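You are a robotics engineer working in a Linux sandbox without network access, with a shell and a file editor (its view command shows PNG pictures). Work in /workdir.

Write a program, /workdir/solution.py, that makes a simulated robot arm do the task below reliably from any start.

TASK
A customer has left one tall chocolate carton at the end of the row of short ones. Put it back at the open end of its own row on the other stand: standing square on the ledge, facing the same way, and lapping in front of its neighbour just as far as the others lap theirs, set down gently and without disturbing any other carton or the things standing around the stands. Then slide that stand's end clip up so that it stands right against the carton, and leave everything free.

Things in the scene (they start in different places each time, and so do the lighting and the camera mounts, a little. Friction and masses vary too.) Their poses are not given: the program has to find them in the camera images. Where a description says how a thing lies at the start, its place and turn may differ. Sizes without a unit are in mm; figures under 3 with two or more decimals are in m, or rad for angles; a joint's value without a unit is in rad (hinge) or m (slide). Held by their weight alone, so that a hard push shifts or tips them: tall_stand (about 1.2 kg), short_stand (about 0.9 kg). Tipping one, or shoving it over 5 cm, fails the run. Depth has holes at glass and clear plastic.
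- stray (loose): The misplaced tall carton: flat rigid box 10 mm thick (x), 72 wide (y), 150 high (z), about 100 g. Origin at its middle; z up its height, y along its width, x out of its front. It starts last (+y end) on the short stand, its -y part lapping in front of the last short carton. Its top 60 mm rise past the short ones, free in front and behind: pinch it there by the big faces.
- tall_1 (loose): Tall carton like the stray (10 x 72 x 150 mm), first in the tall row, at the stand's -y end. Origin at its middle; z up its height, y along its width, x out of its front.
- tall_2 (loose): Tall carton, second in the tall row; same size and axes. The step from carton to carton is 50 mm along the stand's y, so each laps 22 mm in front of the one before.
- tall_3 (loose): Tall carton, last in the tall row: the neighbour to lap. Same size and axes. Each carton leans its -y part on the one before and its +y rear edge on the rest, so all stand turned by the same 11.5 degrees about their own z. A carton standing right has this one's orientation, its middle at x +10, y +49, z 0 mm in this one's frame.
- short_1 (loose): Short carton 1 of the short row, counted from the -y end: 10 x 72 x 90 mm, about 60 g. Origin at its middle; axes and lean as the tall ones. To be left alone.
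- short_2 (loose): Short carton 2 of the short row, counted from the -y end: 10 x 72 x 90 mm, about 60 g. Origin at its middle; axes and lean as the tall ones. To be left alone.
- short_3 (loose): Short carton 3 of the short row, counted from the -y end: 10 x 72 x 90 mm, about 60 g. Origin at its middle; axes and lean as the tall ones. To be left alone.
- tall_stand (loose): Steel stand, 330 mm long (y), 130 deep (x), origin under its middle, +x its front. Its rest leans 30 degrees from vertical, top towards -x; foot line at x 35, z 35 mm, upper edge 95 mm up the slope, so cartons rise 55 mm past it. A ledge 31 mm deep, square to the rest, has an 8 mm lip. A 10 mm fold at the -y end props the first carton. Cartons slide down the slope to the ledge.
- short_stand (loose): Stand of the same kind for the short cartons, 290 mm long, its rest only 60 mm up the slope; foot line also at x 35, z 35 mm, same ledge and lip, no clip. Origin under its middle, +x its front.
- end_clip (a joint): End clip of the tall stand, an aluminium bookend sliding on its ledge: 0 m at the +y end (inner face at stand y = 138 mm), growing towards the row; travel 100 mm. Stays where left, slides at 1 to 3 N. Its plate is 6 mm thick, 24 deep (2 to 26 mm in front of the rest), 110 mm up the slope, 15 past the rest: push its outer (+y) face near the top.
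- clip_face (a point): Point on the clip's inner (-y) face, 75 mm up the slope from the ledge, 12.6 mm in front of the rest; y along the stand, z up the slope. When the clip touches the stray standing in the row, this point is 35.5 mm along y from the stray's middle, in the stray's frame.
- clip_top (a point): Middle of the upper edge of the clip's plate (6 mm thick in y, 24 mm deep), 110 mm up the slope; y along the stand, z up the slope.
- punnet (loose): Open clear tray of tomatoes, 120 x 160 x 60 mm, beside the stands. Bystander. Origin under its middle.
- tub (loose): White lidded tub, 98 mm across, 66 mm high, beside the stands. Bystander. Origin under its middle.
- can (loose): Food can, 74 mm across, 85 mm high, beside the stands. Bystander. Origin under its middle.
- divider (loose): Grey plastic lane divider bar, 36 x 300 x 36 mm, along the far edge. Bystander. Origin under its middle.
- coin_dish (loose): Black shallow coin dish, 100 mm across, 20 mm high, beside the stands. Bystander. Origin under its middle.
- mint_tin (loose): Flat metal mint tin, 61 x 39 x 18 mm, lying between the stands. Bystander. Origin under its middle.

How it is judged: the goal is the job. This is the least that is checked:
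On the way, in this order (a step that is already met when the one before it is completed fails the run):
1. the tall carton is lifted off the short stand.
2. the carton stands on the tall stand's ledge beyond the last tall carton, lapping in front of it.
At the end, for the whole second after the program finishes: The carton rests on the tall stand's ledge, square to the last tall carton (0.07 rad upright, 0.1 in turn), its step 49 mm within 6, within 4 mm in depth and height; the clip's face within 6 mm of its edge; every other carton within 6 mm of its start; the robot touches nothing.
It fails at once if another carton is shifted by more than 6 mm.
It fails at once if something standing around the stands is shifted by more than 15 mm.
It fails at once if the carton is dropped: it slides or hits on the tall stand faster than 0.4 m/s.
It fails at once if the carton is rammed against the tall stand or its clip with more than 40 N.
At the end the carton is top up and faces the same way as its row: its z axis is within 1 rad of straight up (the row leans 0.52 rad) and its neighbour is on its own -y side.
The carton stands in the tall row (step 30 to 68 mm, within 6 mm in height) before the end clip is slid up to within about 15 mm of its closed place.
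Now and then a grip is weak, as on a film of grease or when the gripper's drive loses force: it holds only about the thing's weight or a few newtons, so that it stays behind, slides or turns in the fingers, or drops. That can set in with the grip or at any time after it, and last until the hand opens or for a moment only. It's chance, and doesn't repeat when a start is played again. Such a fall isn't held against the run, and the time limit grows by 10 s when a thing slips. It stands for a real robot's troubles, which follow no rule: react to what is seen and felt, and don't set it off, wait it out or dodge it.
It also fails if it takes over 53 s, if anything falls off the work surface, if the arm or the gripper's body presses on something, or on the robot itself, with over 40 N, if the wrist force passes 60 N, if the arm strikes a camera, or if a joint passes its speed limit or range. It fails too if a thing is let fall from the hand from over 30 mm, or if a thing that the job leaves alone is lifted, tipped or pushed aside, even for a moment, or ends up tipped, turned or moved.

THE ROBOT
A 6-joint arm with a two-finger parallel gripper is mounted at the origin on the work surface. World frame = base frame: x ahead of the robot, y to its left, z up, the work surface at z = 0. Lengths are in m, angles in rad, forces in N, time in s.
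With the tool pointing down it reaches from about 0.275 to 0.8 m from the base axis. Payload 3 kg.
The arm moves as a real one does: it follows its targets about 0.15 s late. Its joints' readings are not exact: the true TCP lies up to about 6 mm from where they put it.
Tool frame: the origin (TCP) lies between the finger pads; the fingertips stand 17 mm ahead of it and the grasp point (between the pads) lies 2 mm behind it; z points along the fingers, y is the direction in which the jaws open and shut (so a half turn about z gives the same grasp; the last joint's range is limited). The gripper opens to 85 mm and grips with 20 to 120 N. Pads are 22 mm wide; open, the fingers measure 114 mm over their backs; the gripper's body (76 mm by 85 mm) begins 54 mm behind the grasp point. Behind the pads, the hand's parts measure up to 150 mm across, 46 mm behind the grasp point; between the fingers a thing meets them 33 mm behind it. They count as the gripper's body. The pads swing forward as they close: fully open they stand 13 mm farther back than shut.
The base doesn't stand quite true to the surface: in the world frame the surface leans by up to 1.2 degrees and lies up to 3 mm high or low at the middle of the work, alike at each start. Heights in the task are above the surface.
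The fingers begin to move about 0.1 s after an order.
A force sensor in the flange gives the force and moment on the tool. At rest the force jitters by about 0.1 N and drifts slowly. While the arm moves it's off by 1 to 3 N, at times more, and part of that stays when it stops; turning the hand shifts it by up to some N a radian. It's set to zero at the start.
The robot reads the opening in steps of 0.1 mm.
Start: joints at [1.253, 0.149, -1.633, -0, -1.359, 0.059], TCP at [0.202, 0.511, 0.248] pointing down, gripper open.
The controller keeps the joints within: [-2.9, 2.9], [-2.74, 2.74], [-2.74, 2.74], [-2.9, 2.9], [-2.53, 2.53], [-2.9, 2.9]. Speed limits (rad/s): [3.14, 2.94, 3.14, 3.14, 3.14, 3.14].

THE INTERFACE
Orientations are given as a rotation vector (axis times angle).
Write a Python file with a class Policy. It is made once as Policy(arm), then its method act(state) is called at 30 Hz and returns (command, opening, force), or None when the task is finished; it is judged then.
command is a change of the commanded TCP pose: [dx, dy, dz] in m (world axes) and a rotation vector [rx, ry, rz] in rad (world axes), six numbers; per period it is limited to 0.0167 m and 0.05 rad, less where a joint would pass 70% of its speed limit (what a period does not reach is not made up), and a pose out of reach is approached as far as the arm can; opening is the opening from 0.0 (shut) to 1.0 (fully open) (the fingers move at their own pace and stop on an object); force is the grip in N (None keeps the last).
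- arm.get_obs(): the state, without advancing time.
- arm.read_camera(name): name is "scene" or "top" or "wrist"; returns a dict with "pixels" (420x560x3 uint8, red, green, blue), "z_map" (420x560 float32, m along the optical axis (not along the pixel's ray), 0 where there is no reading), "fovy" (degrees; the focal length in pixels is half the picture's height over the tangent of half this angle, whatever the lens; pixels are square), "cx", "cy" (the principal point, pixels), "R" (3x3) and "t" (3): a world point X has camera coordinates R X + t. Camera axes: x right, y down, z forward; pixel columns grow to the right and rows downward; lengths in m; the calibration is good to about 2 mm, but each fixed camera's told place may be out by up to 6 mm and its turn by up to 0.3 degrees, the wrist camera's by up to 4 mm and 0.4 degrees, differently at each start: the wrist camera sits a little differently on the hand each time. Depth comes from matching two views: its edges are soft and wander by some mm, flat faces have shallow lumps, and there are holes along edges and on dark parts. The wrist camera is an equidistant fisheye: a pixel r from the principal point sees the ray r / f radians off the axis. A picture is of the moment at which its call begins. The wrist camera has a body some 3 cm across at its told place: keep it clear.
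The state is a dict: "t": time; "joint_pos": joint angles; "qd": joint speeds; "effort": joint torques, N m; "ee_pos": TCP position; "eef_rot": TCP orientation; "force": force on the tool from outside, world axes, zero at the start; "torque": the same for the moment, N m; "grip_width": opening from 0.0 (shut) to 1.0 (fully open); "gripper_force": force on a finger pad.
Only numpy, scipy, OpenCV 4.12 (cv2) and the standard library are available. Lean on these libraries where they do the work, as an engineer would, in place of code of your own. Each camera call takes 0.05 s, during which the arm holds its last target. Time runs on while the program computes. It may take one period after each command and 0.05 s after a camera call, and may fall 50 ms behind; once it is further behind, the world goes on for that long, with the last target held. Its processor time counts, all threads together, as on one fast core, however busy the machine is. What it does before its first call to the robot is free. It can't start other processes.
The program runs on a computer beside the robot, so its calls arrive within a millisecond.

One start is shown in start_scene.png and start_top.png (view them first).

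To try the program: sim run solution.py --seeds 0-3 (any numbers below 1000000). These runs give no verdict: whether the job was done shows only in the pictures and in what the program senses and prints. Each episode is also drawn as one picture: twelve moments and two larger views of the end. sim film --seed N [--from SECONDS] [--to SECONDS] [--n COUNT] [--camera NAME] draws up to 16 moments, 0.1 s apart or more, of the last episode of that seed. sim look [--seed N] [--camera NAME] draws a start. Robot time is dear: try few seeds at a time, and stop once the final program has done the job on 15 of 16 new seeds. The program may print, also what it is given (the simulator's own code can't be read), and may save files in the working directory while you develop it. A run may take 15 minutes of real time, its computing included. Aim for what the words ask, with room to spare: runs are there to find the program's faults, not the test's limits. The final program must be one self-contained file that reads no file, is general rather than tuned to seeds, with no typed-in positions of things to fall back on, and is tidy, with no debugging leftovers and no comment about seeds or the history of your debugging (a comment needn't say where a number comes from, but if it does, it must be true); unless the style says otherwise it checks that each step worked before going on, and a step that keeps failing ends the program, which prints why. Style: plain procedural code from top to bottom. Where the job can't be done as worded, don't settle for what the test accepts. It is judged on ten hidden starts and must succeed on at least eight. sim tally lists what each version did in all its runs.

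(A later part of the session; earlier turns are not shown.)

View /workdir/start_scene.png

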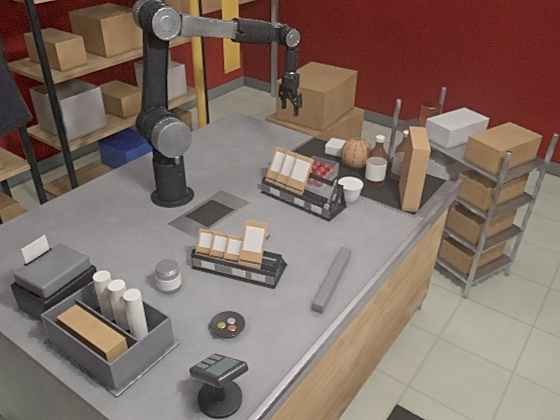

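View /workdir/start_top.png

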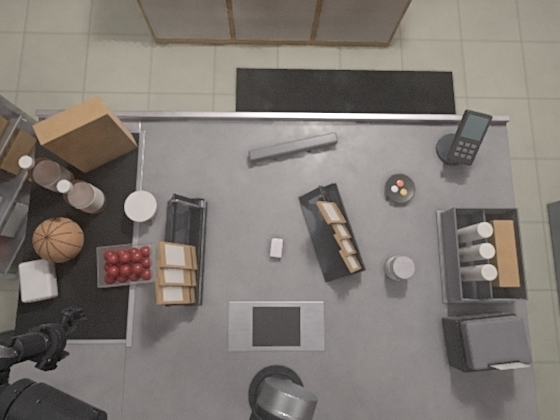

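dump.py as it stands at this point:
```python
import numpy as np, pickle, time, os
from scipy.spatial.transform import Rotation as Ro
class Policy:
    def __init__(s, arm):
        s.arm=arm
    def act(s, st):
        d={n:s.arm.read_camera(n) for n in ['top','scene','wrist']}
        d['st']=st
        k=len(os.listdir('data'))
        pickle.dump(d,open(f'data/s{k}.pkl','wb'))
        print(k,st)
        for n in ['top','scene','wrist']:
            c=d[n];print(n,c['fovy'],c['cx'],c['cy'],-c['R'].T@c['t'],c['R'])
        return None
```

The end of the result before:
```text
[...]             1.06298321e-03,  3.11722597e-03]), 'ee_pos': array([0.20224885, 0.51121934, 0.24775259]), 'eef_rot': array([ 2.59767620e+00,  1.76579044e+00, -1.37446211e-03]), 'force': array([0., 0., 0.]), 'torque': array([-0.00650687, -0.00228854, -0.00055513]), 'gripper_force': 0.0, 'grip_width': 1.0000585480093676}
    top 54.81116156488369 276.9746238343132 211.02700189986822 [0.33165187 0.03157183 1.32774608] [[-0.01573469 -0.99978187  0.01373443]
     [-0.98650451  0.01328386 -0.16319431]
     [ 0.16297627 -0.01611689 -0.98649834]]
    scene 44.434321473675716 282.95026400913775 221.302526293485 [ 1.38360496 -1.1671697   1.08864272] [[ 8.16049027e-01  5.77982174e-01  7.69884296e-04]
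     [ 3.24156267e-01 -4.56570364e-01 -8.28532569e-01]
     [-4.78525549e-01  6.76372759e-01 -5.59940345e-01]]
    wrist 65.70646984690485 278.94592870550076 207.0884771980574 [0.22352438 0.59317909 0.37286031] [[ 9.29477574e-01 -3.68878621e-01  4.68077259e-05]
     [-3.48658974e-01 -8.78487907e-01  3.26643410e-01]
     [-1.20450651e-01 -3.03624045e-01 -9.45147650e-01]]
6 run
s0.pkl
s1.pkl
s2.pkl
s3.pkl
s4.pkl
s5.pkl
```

```bash
cd /workdir; cat > util.py <<'E'
import numpy as np, cv2, pickle
from scipy.spatial.transform import Rotation as Ro
def cloud(c,fish=False):
    h,w=c['z_map'].shape
    f=h/2/np.tan(np.radians(c['fovy'])/2)
    u,v=np.meshgrid((np.arange(w)-c['cx'])/f,(np.arange(h)-c['cy'])/f)
    if fish:
        r=np.hypot(u,v)+1e-9; k=np.tan(r)/r; u=u*k; v=v*k
    z=c['z_map']
    P=np.stack([u*z,v*z,z],-1)
    return (P-c['t'])@c['R']
def hm(c,fish=False,lo=-0.02,hi=0.2):
    P=cloud(c,fish)
    im=cv2.applyColorMap(np.clip((P[...,2]-lo)/(hi-lo)*255,0,255).astype(np.uint8),cv2.COLORMAP_TURBO)
    im[c['z_map']==0]=0
    return im
E
python3 -c "
from util import *
rows=[]
for k in (3,2,4):
    d=pickle.load(open(f'data/s{k}.pkl','rb'))
    t=d['top'];s=d['scene']
    a=[t['pixels'][110:330,160:440,::-1],hm(t)[110:330,160:440],s['pixels'][140:360,140:420,::-1],hm(s)[140:360,140:420]]
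    rows.append(np.hstack(a))
cv2.imwrite('m.png',cv2.resize(np.vstack(rows),None,fx=1.75,fy=1.75,interpolation=cv2.INTER_NEAREST))
R=Ro.from_rotvec(d['st']['eef_rot']).as_matrix();w=d['wrist']
print(R, R.T@(-w['R'].T@w['t']-d['st']['ee_pos']), R.T@w['R'].T)
"
```

View /workdir/m.png

```text
[[ 3.67937011e-01  9.29850624e-01 -4.15057486e-04]
 [ 9.29850112e-01 -3.67937244e-01 -9.76228520e-04]
 [-1.06046181e-03 -2.67506460e-05 -9.99999437e-01]] [ 0.08390912 -0.01037003 -0.12520049] [[-1.01267688e-03 -9.45493012e-01 -3.25640811e-01]
 [ 9.99999485e-01 -9.81083332e-04 -2.61235435e-04]
 [-7.24844938e-05 -3.25640908e-01  9.45493519e-01]]
```

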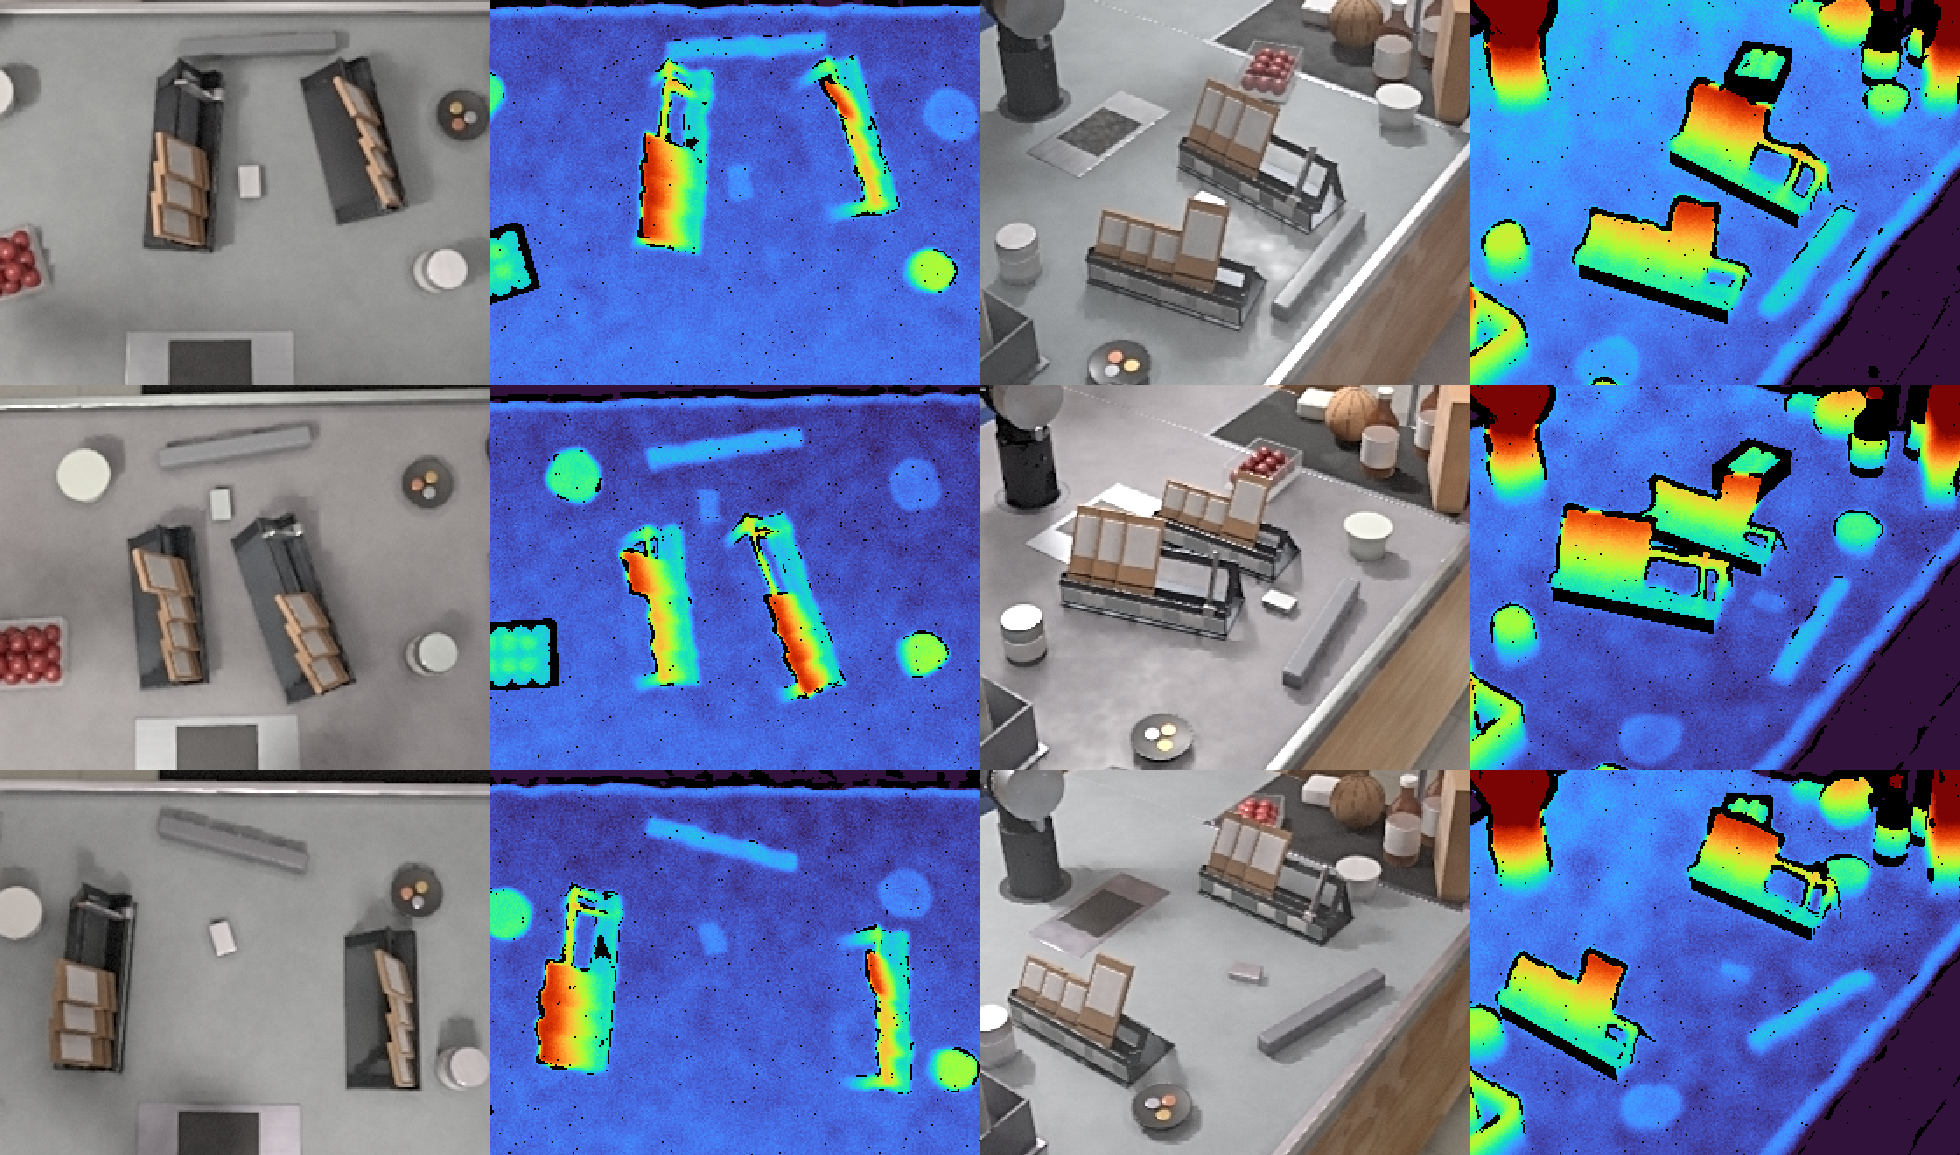

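```bash
cd /workdir; cat > coarse.py <<'E'
import numpy as np, cv2
from scipy import ndimage
from scipy.spatial.transform import Rotation as Ro
LEAN=np.radians(30); TURN=np.radians(11.5)
def cloud(c,fish=False):
    h,w=c['z_map'].shape
    f=h/2/np.tan(np.radians(c['fovy'])/2)
    u,v=np.meshgrid((np.arange(w)-c['cx'])/f,(np.arange(h)-c['cy'])/f)
    if fish:
        r=np.hypot(u,v)+1e-9; k=np.tan(r)/r; u=u*k; v=v*k
    z=c['z_map']
    P=np.stack([u*z,v*z,z],-1)
    return (P-c['t'])@c['R']
def table(P):
    Q=P[(np.abs(P[:,2])<0.03)][::7]
    for tol in (0.012,0.006,0.004,0.004):
        k=np.linalg.lstsq(np.c_[Q[:,:2],np.ones(len(Q))],Q[:,2],rcond=None)[0]
        Q=Q[np.abs(Q[:,:2]@k[:2]+k[2]-Q[:,2])<tol]
    return k
def coarse(c):
    P=cloud(c)[c['z_map']>0]
    P=P[(P[:,0]>0.2)&(P[:,0]<0.85)&(np.abs(P[:,1])<0.5)]
    k=table(P)
    h=P[:,2]-P[:,:2]@k[:2]-k[2]
    m=(h>0.095)&(h<0.2);P=P[m];h=h[m]
    ij=((P[:,:2]-[0.2,-0.5])/0.006).astype(int)
    g=np.zeros((120,170),bool);g[ij[:,0],ij[:,1]]=1
    lab,n=ndimage.label(ndimage.binary_dilation(g))
    lab=lab[ij[:,0],ij[:,1]]
    out={}
    for i in range(1,n+1):
        Q=P[lab==i,:2];H=h[lab==i]
        if (H>0.135).sum()<30: continue
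        A=np.c_[Q-Q.mean(0),(H-H.mean())]
        # ruled surface: remove the part explained by height, then PCA
        Q0=Q.copy();front=None
        for it in range(3):
            d=np.linalg.svd(Q0-Q0.mean(0),full_matrices=False)[2][0]
            d*=np.sign(d[0]);front=np.array([d[1],-d[0]])
            Q0=Q+np.outer(H-0.035,front)*np.tan(LEAN)
        s=Q0@d;w=Q0@front
        lo,hi=np.percentile(s[H>0.135],[1,99])
        print('  ',len(Q),Q.mean(0).round(3),'yaw',np.degrees(np.arctan2(d[1],d[0])).round(1),'len',np.ptp(s).round(3),'hi',(hi-lo).round(3),'w',w.std().round(4),np.percentile(H,98).round(3))
        if w.std()>0.012 or np.ptp(s)<0.15: continue
        xy=d*(hi-0.036)+front*(np.median(w)-0.017/np.cos(LEAN))
        out['tall' if hi-lo>0.12 else 'short']=(np.r_[xy,xy@k[:2]+k[2]+0.035],np.arctan2(front[1],front[0]))
    return k,out
if __name__=='__main__':
    import pickle
    for i in (3,2,1,0,4,5):
        d=pickle.load(open(f'data/s{i}.pkl','rb'))
        print(coarse(d['top']))
        P=cloud(d['scene'])[d['scene']['z_map']>0];P=P[(P[:,0]>0.2)&(P[:,0]<0.85)&(np.abs(P[:,1])<0.5)];print('scene',table(P))
E
python3 coarse.py
```

```text
   1302 [0.536 0.065] yaw -0.2 len 0.322 hi 0.165 w 0.0099 0.173
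   544 [ 0.604 -0.269] yaw 12.9 len 0.226 hi 0.066 w 0.007 0.168
   317 [0.784 0.48 ] yaw -26.9 len 0.069 hi 0.063 w 0.021 0.197
(array([-0.02090997,  0.0026629 ,  0.01626864]), {'tall': (array([0.56680829, 0.02444661, 0.0394818 ]), np.float64(-1.5739645390363821)), 'short': (array([ 0.67859877, -0.28376265,  0.03632354]), np.float64(-1.3450917242090374))})
scene [-0.02465285  0.00526538  0.02899207]
   908 [ 0.409 -0.138] yaw 21.1 len 0.329 hi 0.164 w 0.0089 0.173
   769 [0.464 0.1  ] yaw 6.8 len 0.23 hi 0.068 w 0.0087 0.168
   233 [0.777 0.486] yaw 2.1 len 0.067 hi 0.057 w 0.021 0.198
(array([-0.02097172,  0.00701994,  0.01227763]), {'tall': (array([ 0.45351825, -0.16640122,  0.03659845]), np.float64(-1.2026674969877482)), 'short': (array([0.52149929, 0.07248296, 0.03684972]), np.float64(-1.4528473411719554))})
scene [-0.01905117  0.00514173  0.01226078]
   1443 [0.452 0.205] yaw 1.9 len 0.322 hi 0.163 w 0.0105 0.172
   545 [ 0.51  -0.275] yaw -3.5 len 0.234 hi 0.07 w 0.0057 0.168
   303 [0.784 0.48 ] yaw -14.0 len 0.075 hi 0.061 w 0.0199 0.198
(array([-0.01773314,  0.0021074 ,  0.01453429]), {'tall': (array([0.4817363 , 0.16584212, 0.04134109]), np.float64(-1.5377088878320437)), 'short': (array([ 0.57482914, -0.31016051,  0.03868713]), np.float64(-1.6313998901083295))})
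scene [-0.02262158  0.00721501  0.01687123]
   931 [ 0.342 -0.177] yaw 12.0 len 0.322 hi 0.161 w 0.0094 0.173
   932 [0.377 0.19 ] yaw 0.2 len 0.23 hi 0.066 w 0.0074 0.169
   302 [0.779 0.478] yaw -15.9 len 0.081 hi 0.069 w 0.0208 0.197
(array([-0.02249242, -0.00125623,  0.01572489]), {'tall': (array([ 0.38096256, -0.21093409,  0.04242111]), np.float64(-1.3614047860249066)), 'short': (array([0.4290411 , 0.15743096, 0.04087695]), np.float64(-1.5669768823573782))})
scene [-0.01716044  0.00043465  0.00761011]
   557 [ 0.43  -0.294] yaw -0.5 len 0.228 hi 0.065 w 0.0064 0.168
   1436 [0.436 0.251] yaw 2.5 len 0.317 hi 0.161 w 0.0103 0.172
   335 [0.773 0.478] yaw -7.4 len 0.088 hi 0.075 w 0.0213 0.198
(array([-0.02344631,  0.00078056,  0.01384158]), {'short': (array([ 0.48901368, -0.32640468,  0.03712124]), np.float64(-1.5786809819080316)), 'tall': (array([0.46807719, 0.21289119, 0.03803308]), np.float64(-1.5263501639267616))})
scene [-0.02476419  0.00220847  0.01692059]
   827 [ 0.406 -0.239] yaw 5.3 len 0.316 hi 0.165 w 0.0098 0.173
   774 [0.628 0.095] yaw -2.5 len 0.228 hi 0.062 w 0.0093 0.169
   293 [0.782 0.48 ] yaw -18.8 len 0.071 hi 0.067 w 0.0207 0.197
(array([-0.02066673,  0.00194324,  0.00533078]), {'tall': (array([ 0.44195237, -0.27930893,  0.03065431]), np.float64(-1.478348412435508)), 'short': (array([0.67948029, 0.06040976, 0.02640554]), np.float64(-1.615221298998503))})
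scene [-0.02100803 -0.00037859  0.01278698]
```

```bash
cd /workdir; rm data/*; cat > dump.py <<E
$(sed '/^if __name__/,$d' coarse.py)
E
cat >> dump.py <<'E'
import pickle
class Policy:
    def __init__(s, arm):
        s.arm=arm; s.g=None; s.log=[]
    def move(s,p,R,op=1.0):
        p0,R0=s.p.copy(),s.R
        rv=(R*R0.inv()).as_rotvec()
        n=int(30*max(np.linalg.norm(p-p0)/0.22,np.linalg.norm(rv)/0.8,0.4))
        for i in range(1,n+14):
            a=min(i/n,1);a=a*a*(3-2*a)
            pn=p0+(p-p0)*a;Rn=Ro.from_rotvec(rv*a)*R0
            c=np.r_[pn-s.p,(Rn*s.R.inv()).as_rotvec()];s.p,s.R=pn,Rn
            yield c,op,20
        print('err',(s.st['ee_pos']-p).round(4),(Ro.from_rotvec(s.st['eef_rot'])*R.inv()).as_rotvec().round(4),s.st['joint_pos'].round(2),s.st['force'].round(1))
    def run(s):
        s.p=s.st['ee_pos'].copy();s.R=Ro.from_rotvec(s.st['eef_rot'])
        D={'top':s.arm.read_camera('top'),'scene':s.arm.read_camera('scene'),'v':[]}
        k,o=coarse(D['top']);D['o']=o;D['k']=k
        yield from s.move(s.p+[0,0,0.09],s.R)
        for name in ('tall','short'):
            p,yaw=o[name]
            S=Ro.from_euler('z',yaw)*Ro.from_euler('y',-LEAN)
            C=S*Ro.from_euler('z',TURN)
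            top=p+S.apply([0.012,0,0.15])
            G=C*Ro.from_matrix([[0,1,0],[1,0,0],[0,0,-1]])
            V=Ro.from_euler('z',yaw)*Ro.from_matrix([[0,1,0],[1,0,0],[0,0,-1]])
            V2=Ro.from_euler('z',yaw)*Ro.from_euler('y',0.2)*Ro.from_matrix([[0,1,0],[1,0,0],[0,0,-1]])
            for pp,R,op in ((top+Ro.from_euler('z',yaw).apply([0.07,-0.02,0.09]),V2,1),(top+Ro.from_euler('z',yaw).apply([0.05,-0.01,0.06]),V,1),(top+C.apply([0,0.012,0.045]),G,0.4)):
                yield from s.move(pp,R,op)
                D['v'].append((name,s.arm.read_camera('wrist'),s.st))
            yield from s.move(s.p+[0,0,0.08],s.R,0)
            D['v'].append((name,s.arm.read_camera('wrist'),s.st))
        D['log']=s.log
        pickle.dump(D,open('data/w%d.pkl'%int(o['tall'][0][0]*1000),'wb'))
    def act(s, st):
        s.st=st; s.log.append(st)
        if s.g is None: s.g=s.run()
        return next(s.g,None)
E
sim run dump.py --seeds 0-1; ls data
```

```text
seed 0: ran (13.63 s)
  peaks (forces smoothed over 0.04 s; joint_speed as a share of its limit): {'wrist_N': 1.94, 'joint_speed': 0.39}
  printed:
       1302 [0.536 0.065] yaw -0.2 len 0.322 hi 0.165 w 0.0099 0.173
       544 [ 0.604 -0.269] yaw 12.9 len 0.226 hi 0.066 w 0.007 0.168
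       317 [0.784 0.48 ] yaw -26.9 len 0.069 hi 0.063 w 0.021 0.197
    err [-0.0001 -0.0002 -0.0016] [-0.002   0.0007 -0.    ] [ 1.25  0.12 -1.49  0.   -1.54  0.06] [-0.   0.5 -0.9]
    err [-0.0002  0.0003  0.0007] [-0.    -0.001 -0.   ] [-0.02  0.14 -1.6   0.2  -1.41 -0.05] [ 5.9 -6.3  0.3]
    err [ 0.001  -0.0007  0.0015] [ 0.0022 -0.0028 -0.0032] [ 0.13  0.18 -1.62  0.   -1.34  0.13] [ 6.6 -6.7 -0.6]
    err [-0.0001 -0.0001 -0.0001] [ 0.001  -0.0009  0.0007] [ 0.47  0.42 -1.5  -0.46 -1.49  0.38] [ 5.7 -5.6 -2.7]
    err [ 0.0002 -0.0004 -0.0007] [-0.0017  0.0006 -0.0002] [ 0.47  0.38 -1.4  -0.46 -1.62  0.31] [ 5.6 -5.6 -2.5]
    err [0.0003 0.001  0.0018] [-0.0012 -0.0028  0.001 ] [-0.44  0.74 -0.82  0.16 -1.7  -0.65] [ 6.8 -4.3  0.2]
    err [-0.0001 -0.0015 -0.0003] [ 0.0031  0.0002 -0.0026] [-0.35  0.62 -1.07  0.   -1.46 -0.57] [ 5.7 -5.1 -0. ]
    err [0.0006 0.0003 0.0013] [ 0.0009 -0.0022  0.0003] [-0.04  0.43 -1.5  -0.56 -1.13 -0.24] [ 4.3 -4.3 -1.8]
    err [-0.0005 -0.0005  0.    ] [-0.0008 -0.0003  0.0002] [-0.03  0.38 -1.41 -0.53 -1.26 -0.32] [ 4.8 -4.  -2.1]
seed 1: ran (13.37 s)
  peaks (forces smoothed over 0.04 s; joint_speed as a share of its limit): {'wrist_N': 1.88, 'joint_speed': 0.41}
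  printed:
       908 [ 0.409 -0.138] yaw 21.1 len 0.329 hi 0.164 w 0.0089 0.173
       769 [0.464 0.1  ] yaw 6.8 len 0.23 hi 0.068 w 0.0087 0.168
       233 [0.777 0.486] yaw 2.1 len 0.067 hi 0.057 w 0.021 0.198
    err [-0.0001 -0.0002 -0.0016] [-0.002   0.0007  0.    ] [ 1.25  0.12 -1.49  0.   -1.54  0.06] [-0.5  1.5 -0.3]
    err [0.0002 0.0003 0.0008] [-0.0002 -0.0022 -0.0001] [-0.41  0.05 -1.71  0.14 -1.52 -0.8 ] [-4.6 -1.4 -1.3]
    err [ 0.0004 -0.0006  0.0005] [ 0.0029  0.0004 -0.0026] [-0.28 -0.06 -1.88  0.   -1.32 -0.64] [-4.3 -0.9  0.3]
    err [0.0005 0.0002 0.0013] [ 0.0014 -0.0023 -0.0002] [ 0.22 -0.24 -2.22 -0.57 -1.15 -0.11] [-3.8  2.   2.2]
    err [-0.0003 -0.0003 -0.0007] [-0.0011  0.0003  0.0009] [ 0.23 -0.31 -2.11 -0.54 -1.3  -0.2 ] [-4.5  1.8  2.2]
    err [-0.0002  0.0012  0.0013] [-0.0001 -0.0027  0.0026] [ 0.07  0.03 -1.72  0.2  -1.4  -0.08] [-5.6 -1.4 -1.1]
    err [ 0.0006 -0.0006  0.0016] [ 0.0022 -0.0012 -0.0033] [ 0.23  0.07 -1.75  0.   -1.32  0.11] [-6.  -0.4 -0.4]
    err [-0.0001 -0.0002 -0.0002] [ 0.001  -0.0007  0.0006] [ 0.6   0.32 -1.64 -0.46 -1.46  0.4 ] [-4.8  2.4  1.6]
    err [ 0.0006 -0.0008 -0.0003] [-0.0033 -0.0007  0.0001] [ 0.6   0.26 -1.54 -0.46 -1.59  0.33] [-4.3  1.6  1.8]
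seed 0 drawn, picture: /workdir/pics/film_8_0.png
seed 1 drawn, picture: /workdir/pics/film_8_1.png
2 run
w453.pkl
w566.pkl
```

```bash
cd /workdir; python3 -c "
from util import *
D=pickle.load(open('data/w566.pkl','rb'))
v=D['v']
rows=[np.hstack([x[1]['pixels'][...,::-1] for x in v[:4]]),np.hstack([hm(x[1],True) for x in v[:4]]),np.hstack([x[1]['pixels'][...,::-1] for x in v[4:]]),np.hstack([hm(x[1],True) for x in v[4:]])]
cv2.imwrite('m.png',np.vstack(rows))
print([x[1]['z_map'][x[1]['z_map']>0].min() for x in v])
"
```

View /workdir/m.png

View /workdir/pics/film_8_0.png

```text
[np.float32(0.051317126), np.float32(0.051399596), np.float32(0.058412712), np.float32(0.05911513), np.float32(0.05136233), np.float32(0.051733453), np.float32(0.058795094), np.float32(0.05936285)]
```

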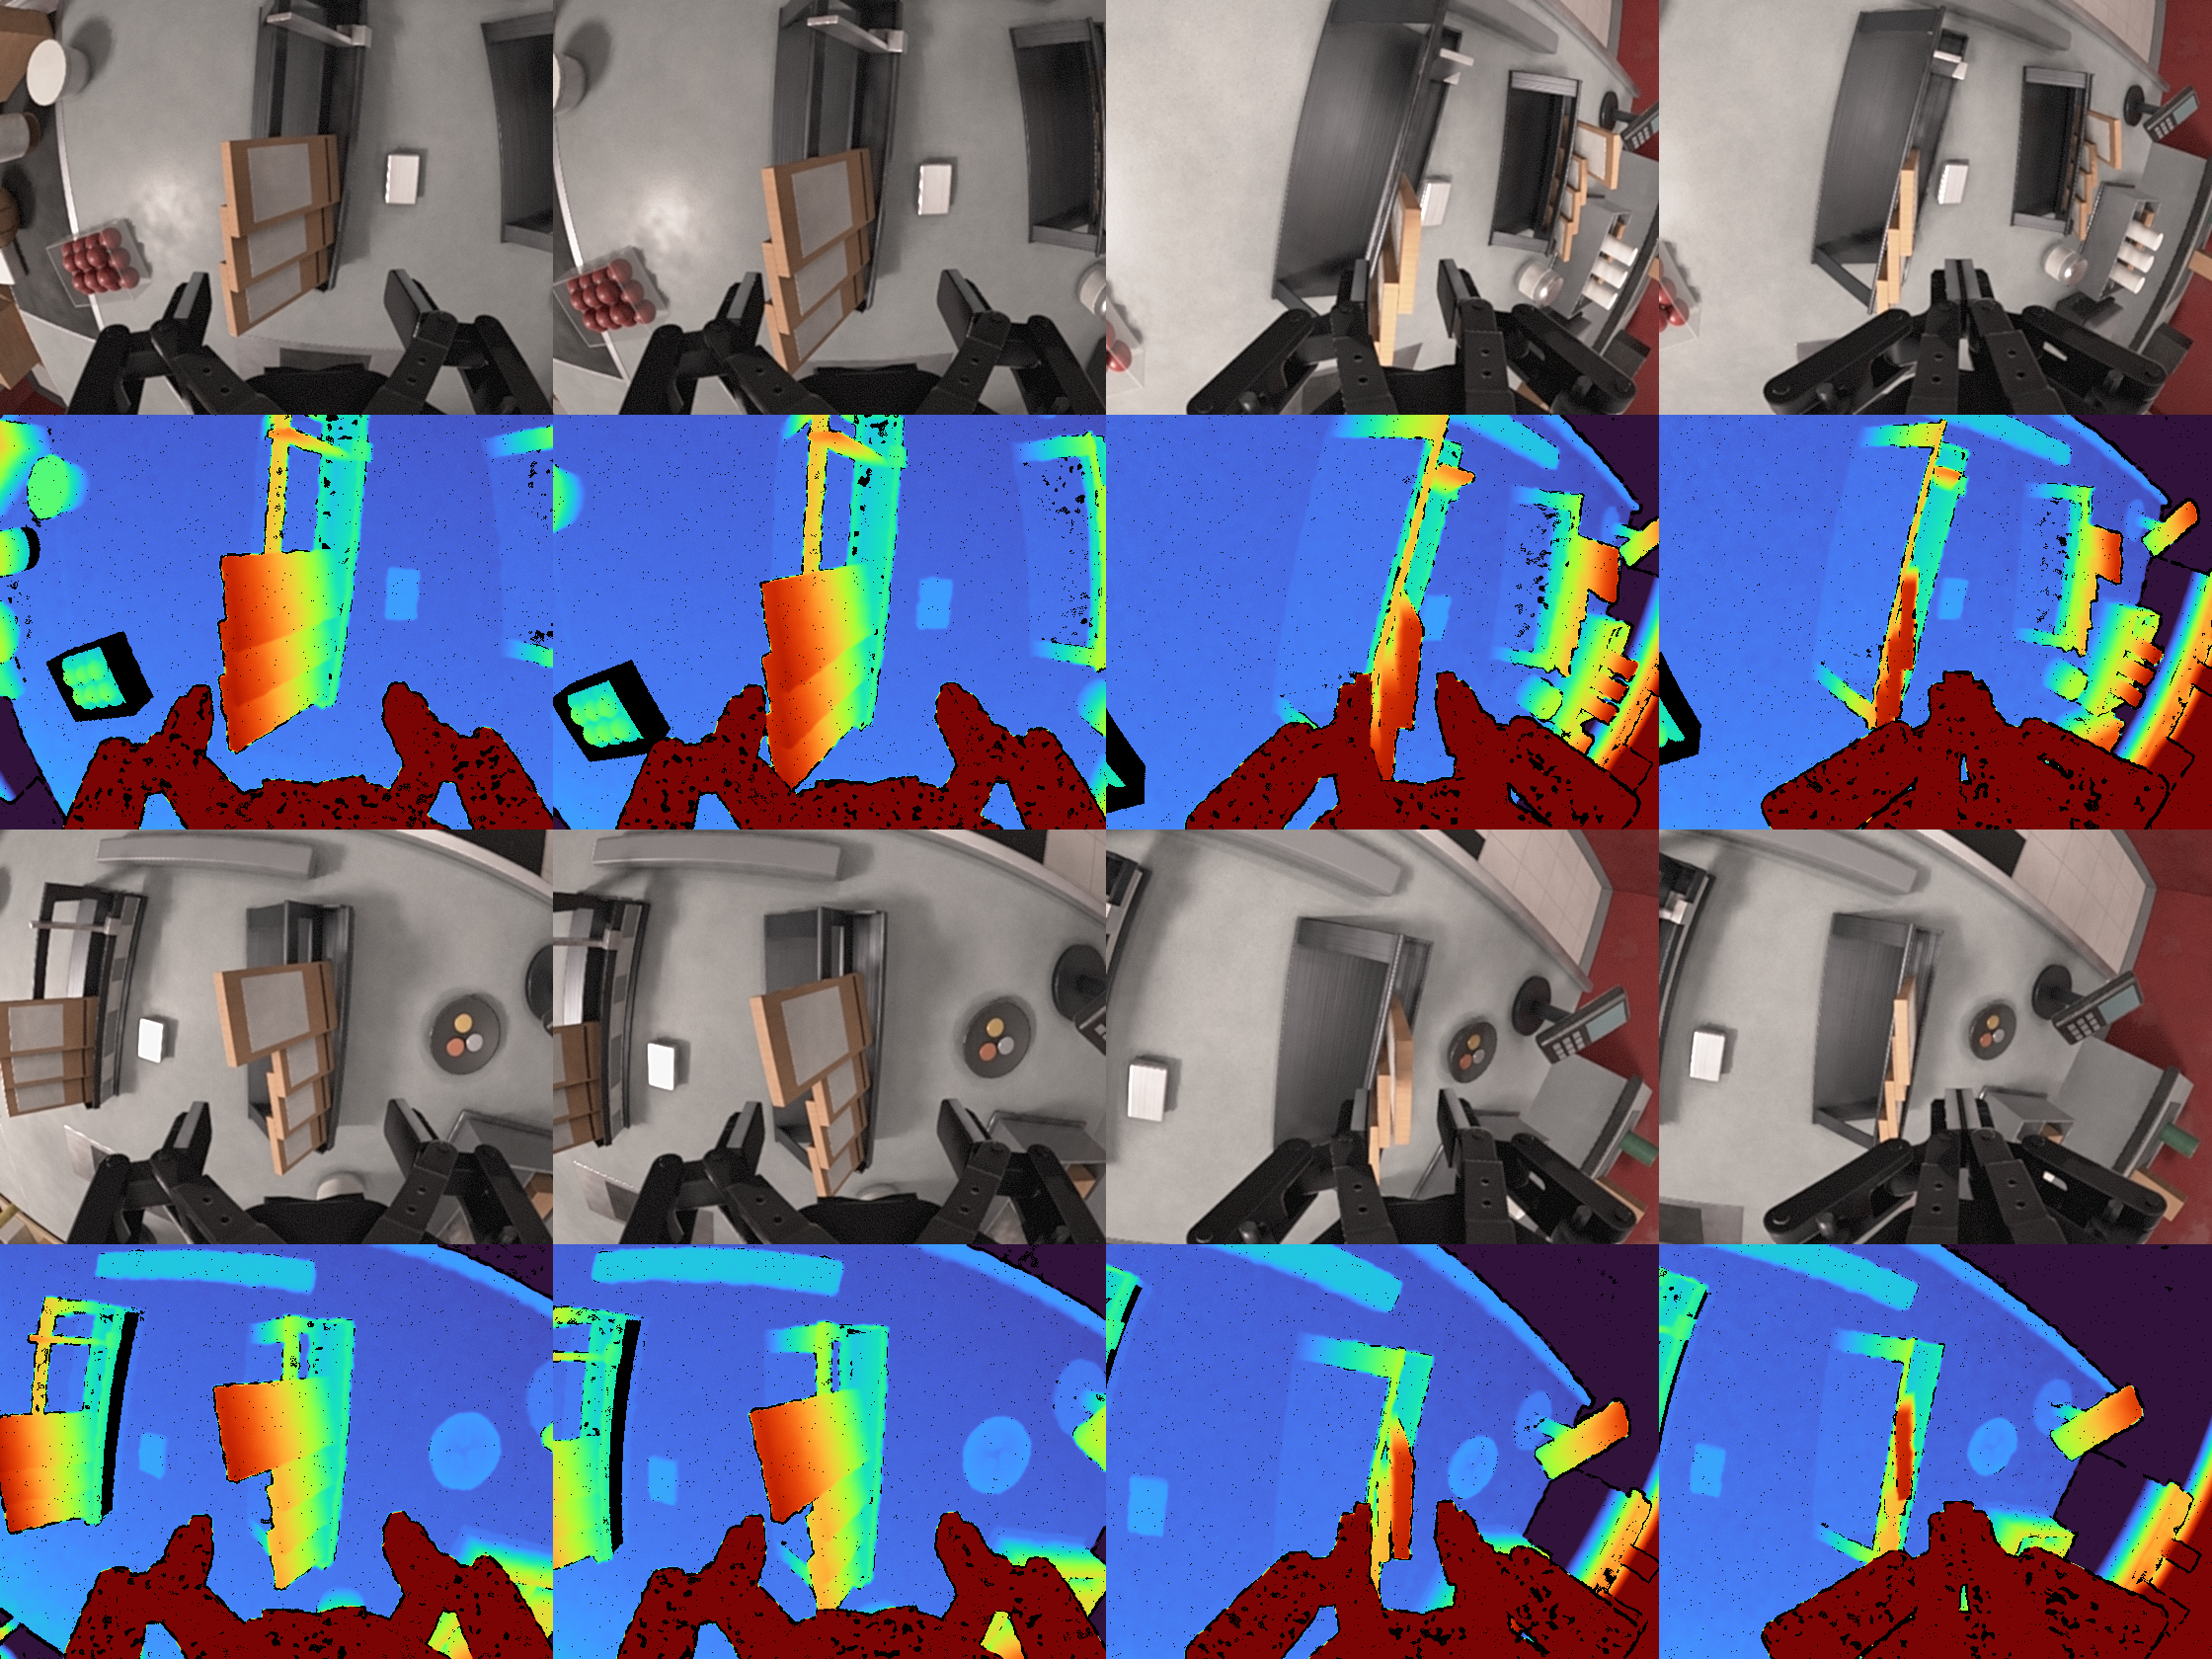

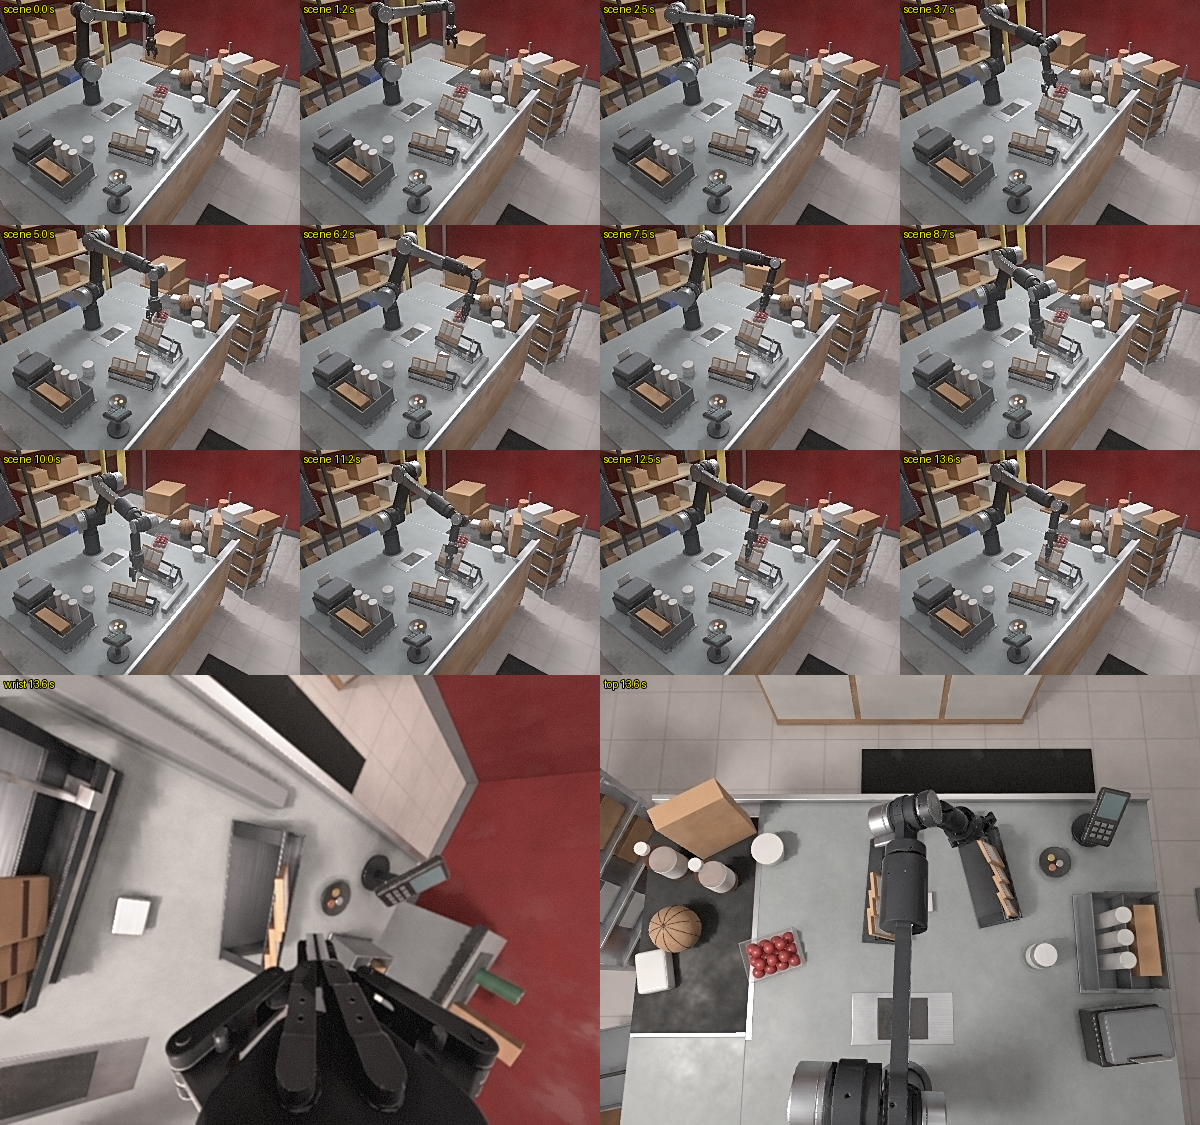

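```bash
cd /workdir; cat > t1.py <<'E'
from util import *
from scipy.optimize import least_squares
ims=[]
for fn in ('w566','w453'):
    D=pickle.load(open(f'data/{fn}.pkl','rb'))
    for i in (3,7,0):
        n,c,st=D['v'][i]
        R=Ro.from_rotvec(st['eef_rot']).as_matrix()
        P=(cloud(c,True)-st['ee_pos'])@R
        sl=np.s_[230:350,260:380] if i else np.s_[250:370,150:270]
        a=np.clip(c['pixels'][sl][...,::-1]*2.0,0,255).astype(np.uint8)
        b=cv2.applyColorMap(np.clip((P[sl][...,0]-0.0)/0.03*255,0,255).astype(np.uint8),cv2.COLORMAP_TURBO);b[c['z_map'][sl]==0]=0
        ims.append(cv2.resize(np.vstack([a,b]),None,fx=3,fy=3,interpolation=cv2.INTER_NEAREST))
        m=(c['z_map']>0)&(c['z_map']<0.19)&(P[...,2]>-0.005)&(P[...,2]<0.03)
        Q=P[m]*1000
        print(fn,i,st['grip_width'],len(Q),np.percentile(Q,[2,50,98],axis=0).round(1).tolist(), R.T@(-c['R'].T@c['t']-st['ee_pos']))
cv2.imwrite('m.png',np.hstack(ims))
L=D['log']+pickle.load(open('data/w566.pkl','rb'))['log']
q=np.array([s['joint_pos'] for s in L]);p=np.array([s['ee_pos'] for s in L]);R=Ro.from_rotvec([s['eef_rot'] for s in L])
z=R.as_matrix()[:,:,2]
def f(k):
    W=p-z*k[0]
    a=q[:,1];b=q[:,1]-q[:,2]
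    r=k[1]+k[2]*np.sin(a)+k[3]*np.sin(b)+k[5]*np.cos(b)+k[7]*np.cos(a)
    h=k[4]+k[2]*np.cos(a)+k[3]*np.cos(b)-k[5]*np.sin(b)-k[7]*np.sin(a)
    return np.r_[W[:,0]-r*np.cos(q[:,0])+k[6]*np.sin(q[:,0]),W[:,1]-r*np.sin(q[:,0])-k[6]*np.cos(q[:,0]),W[:,2]-h]
r=least_squares(f,[.3,0,.4,.4,.2,0,0,0]);print(r.x.round(4),np.abs(r.fun).max())
E
python3 t1.py
```

View /workdir/m.png

```text
w566 3 0.0 863 [[-45.5, -34.8, -4.8], [7.2, -0.2, 1.5], [10.3, 38.5, 23.3]] [ 0.08390832 -0.01037281 -0.12520752]
w566 7 0.0 891 [[-44.0, -35.6, -4.8], [6.8, 0.6, 1.8], [10.3, 48.6, 20.4]] [ 0.08391046 -0.01036949 -0.12520144]
w566 0 1.0000585480093676 470 [[-72.2, -74.4, -4.9], [-2.5, 43.6, -0.6], [9.3, 116.2, 22.6]] [ 0.08390919 -0.01036713 -0.12520061]
w453 3 0.0 1204 [[-34.6, -168.5, -4.6], [8.9, -5.9, 3.9], [159.5, 11.8, 28.8]] [ 0.08391071 -0.01037715 -0.12519988]
w453 7 0.0 973 [[-31.4, -16.7, -4.6], [7.7, -3.2, 2.3], [10.1, 32.7, 21.8]] [ 0.08390925 -0.01037143 -0.12520742]
w453 0 1.0000585480093676 571 [[-50.3, -68.2, -4.9], [-0.8, 39.5, -1.0], [9.6, 74.3, 26.5]] [ 0.08391307 -0.01037333 -0.12519665]
[ 0.2968  0.0887  0.3752  0.4213  0.2615 -0.0078 -0.0308 -0.0073] 0.01987634529067428
```

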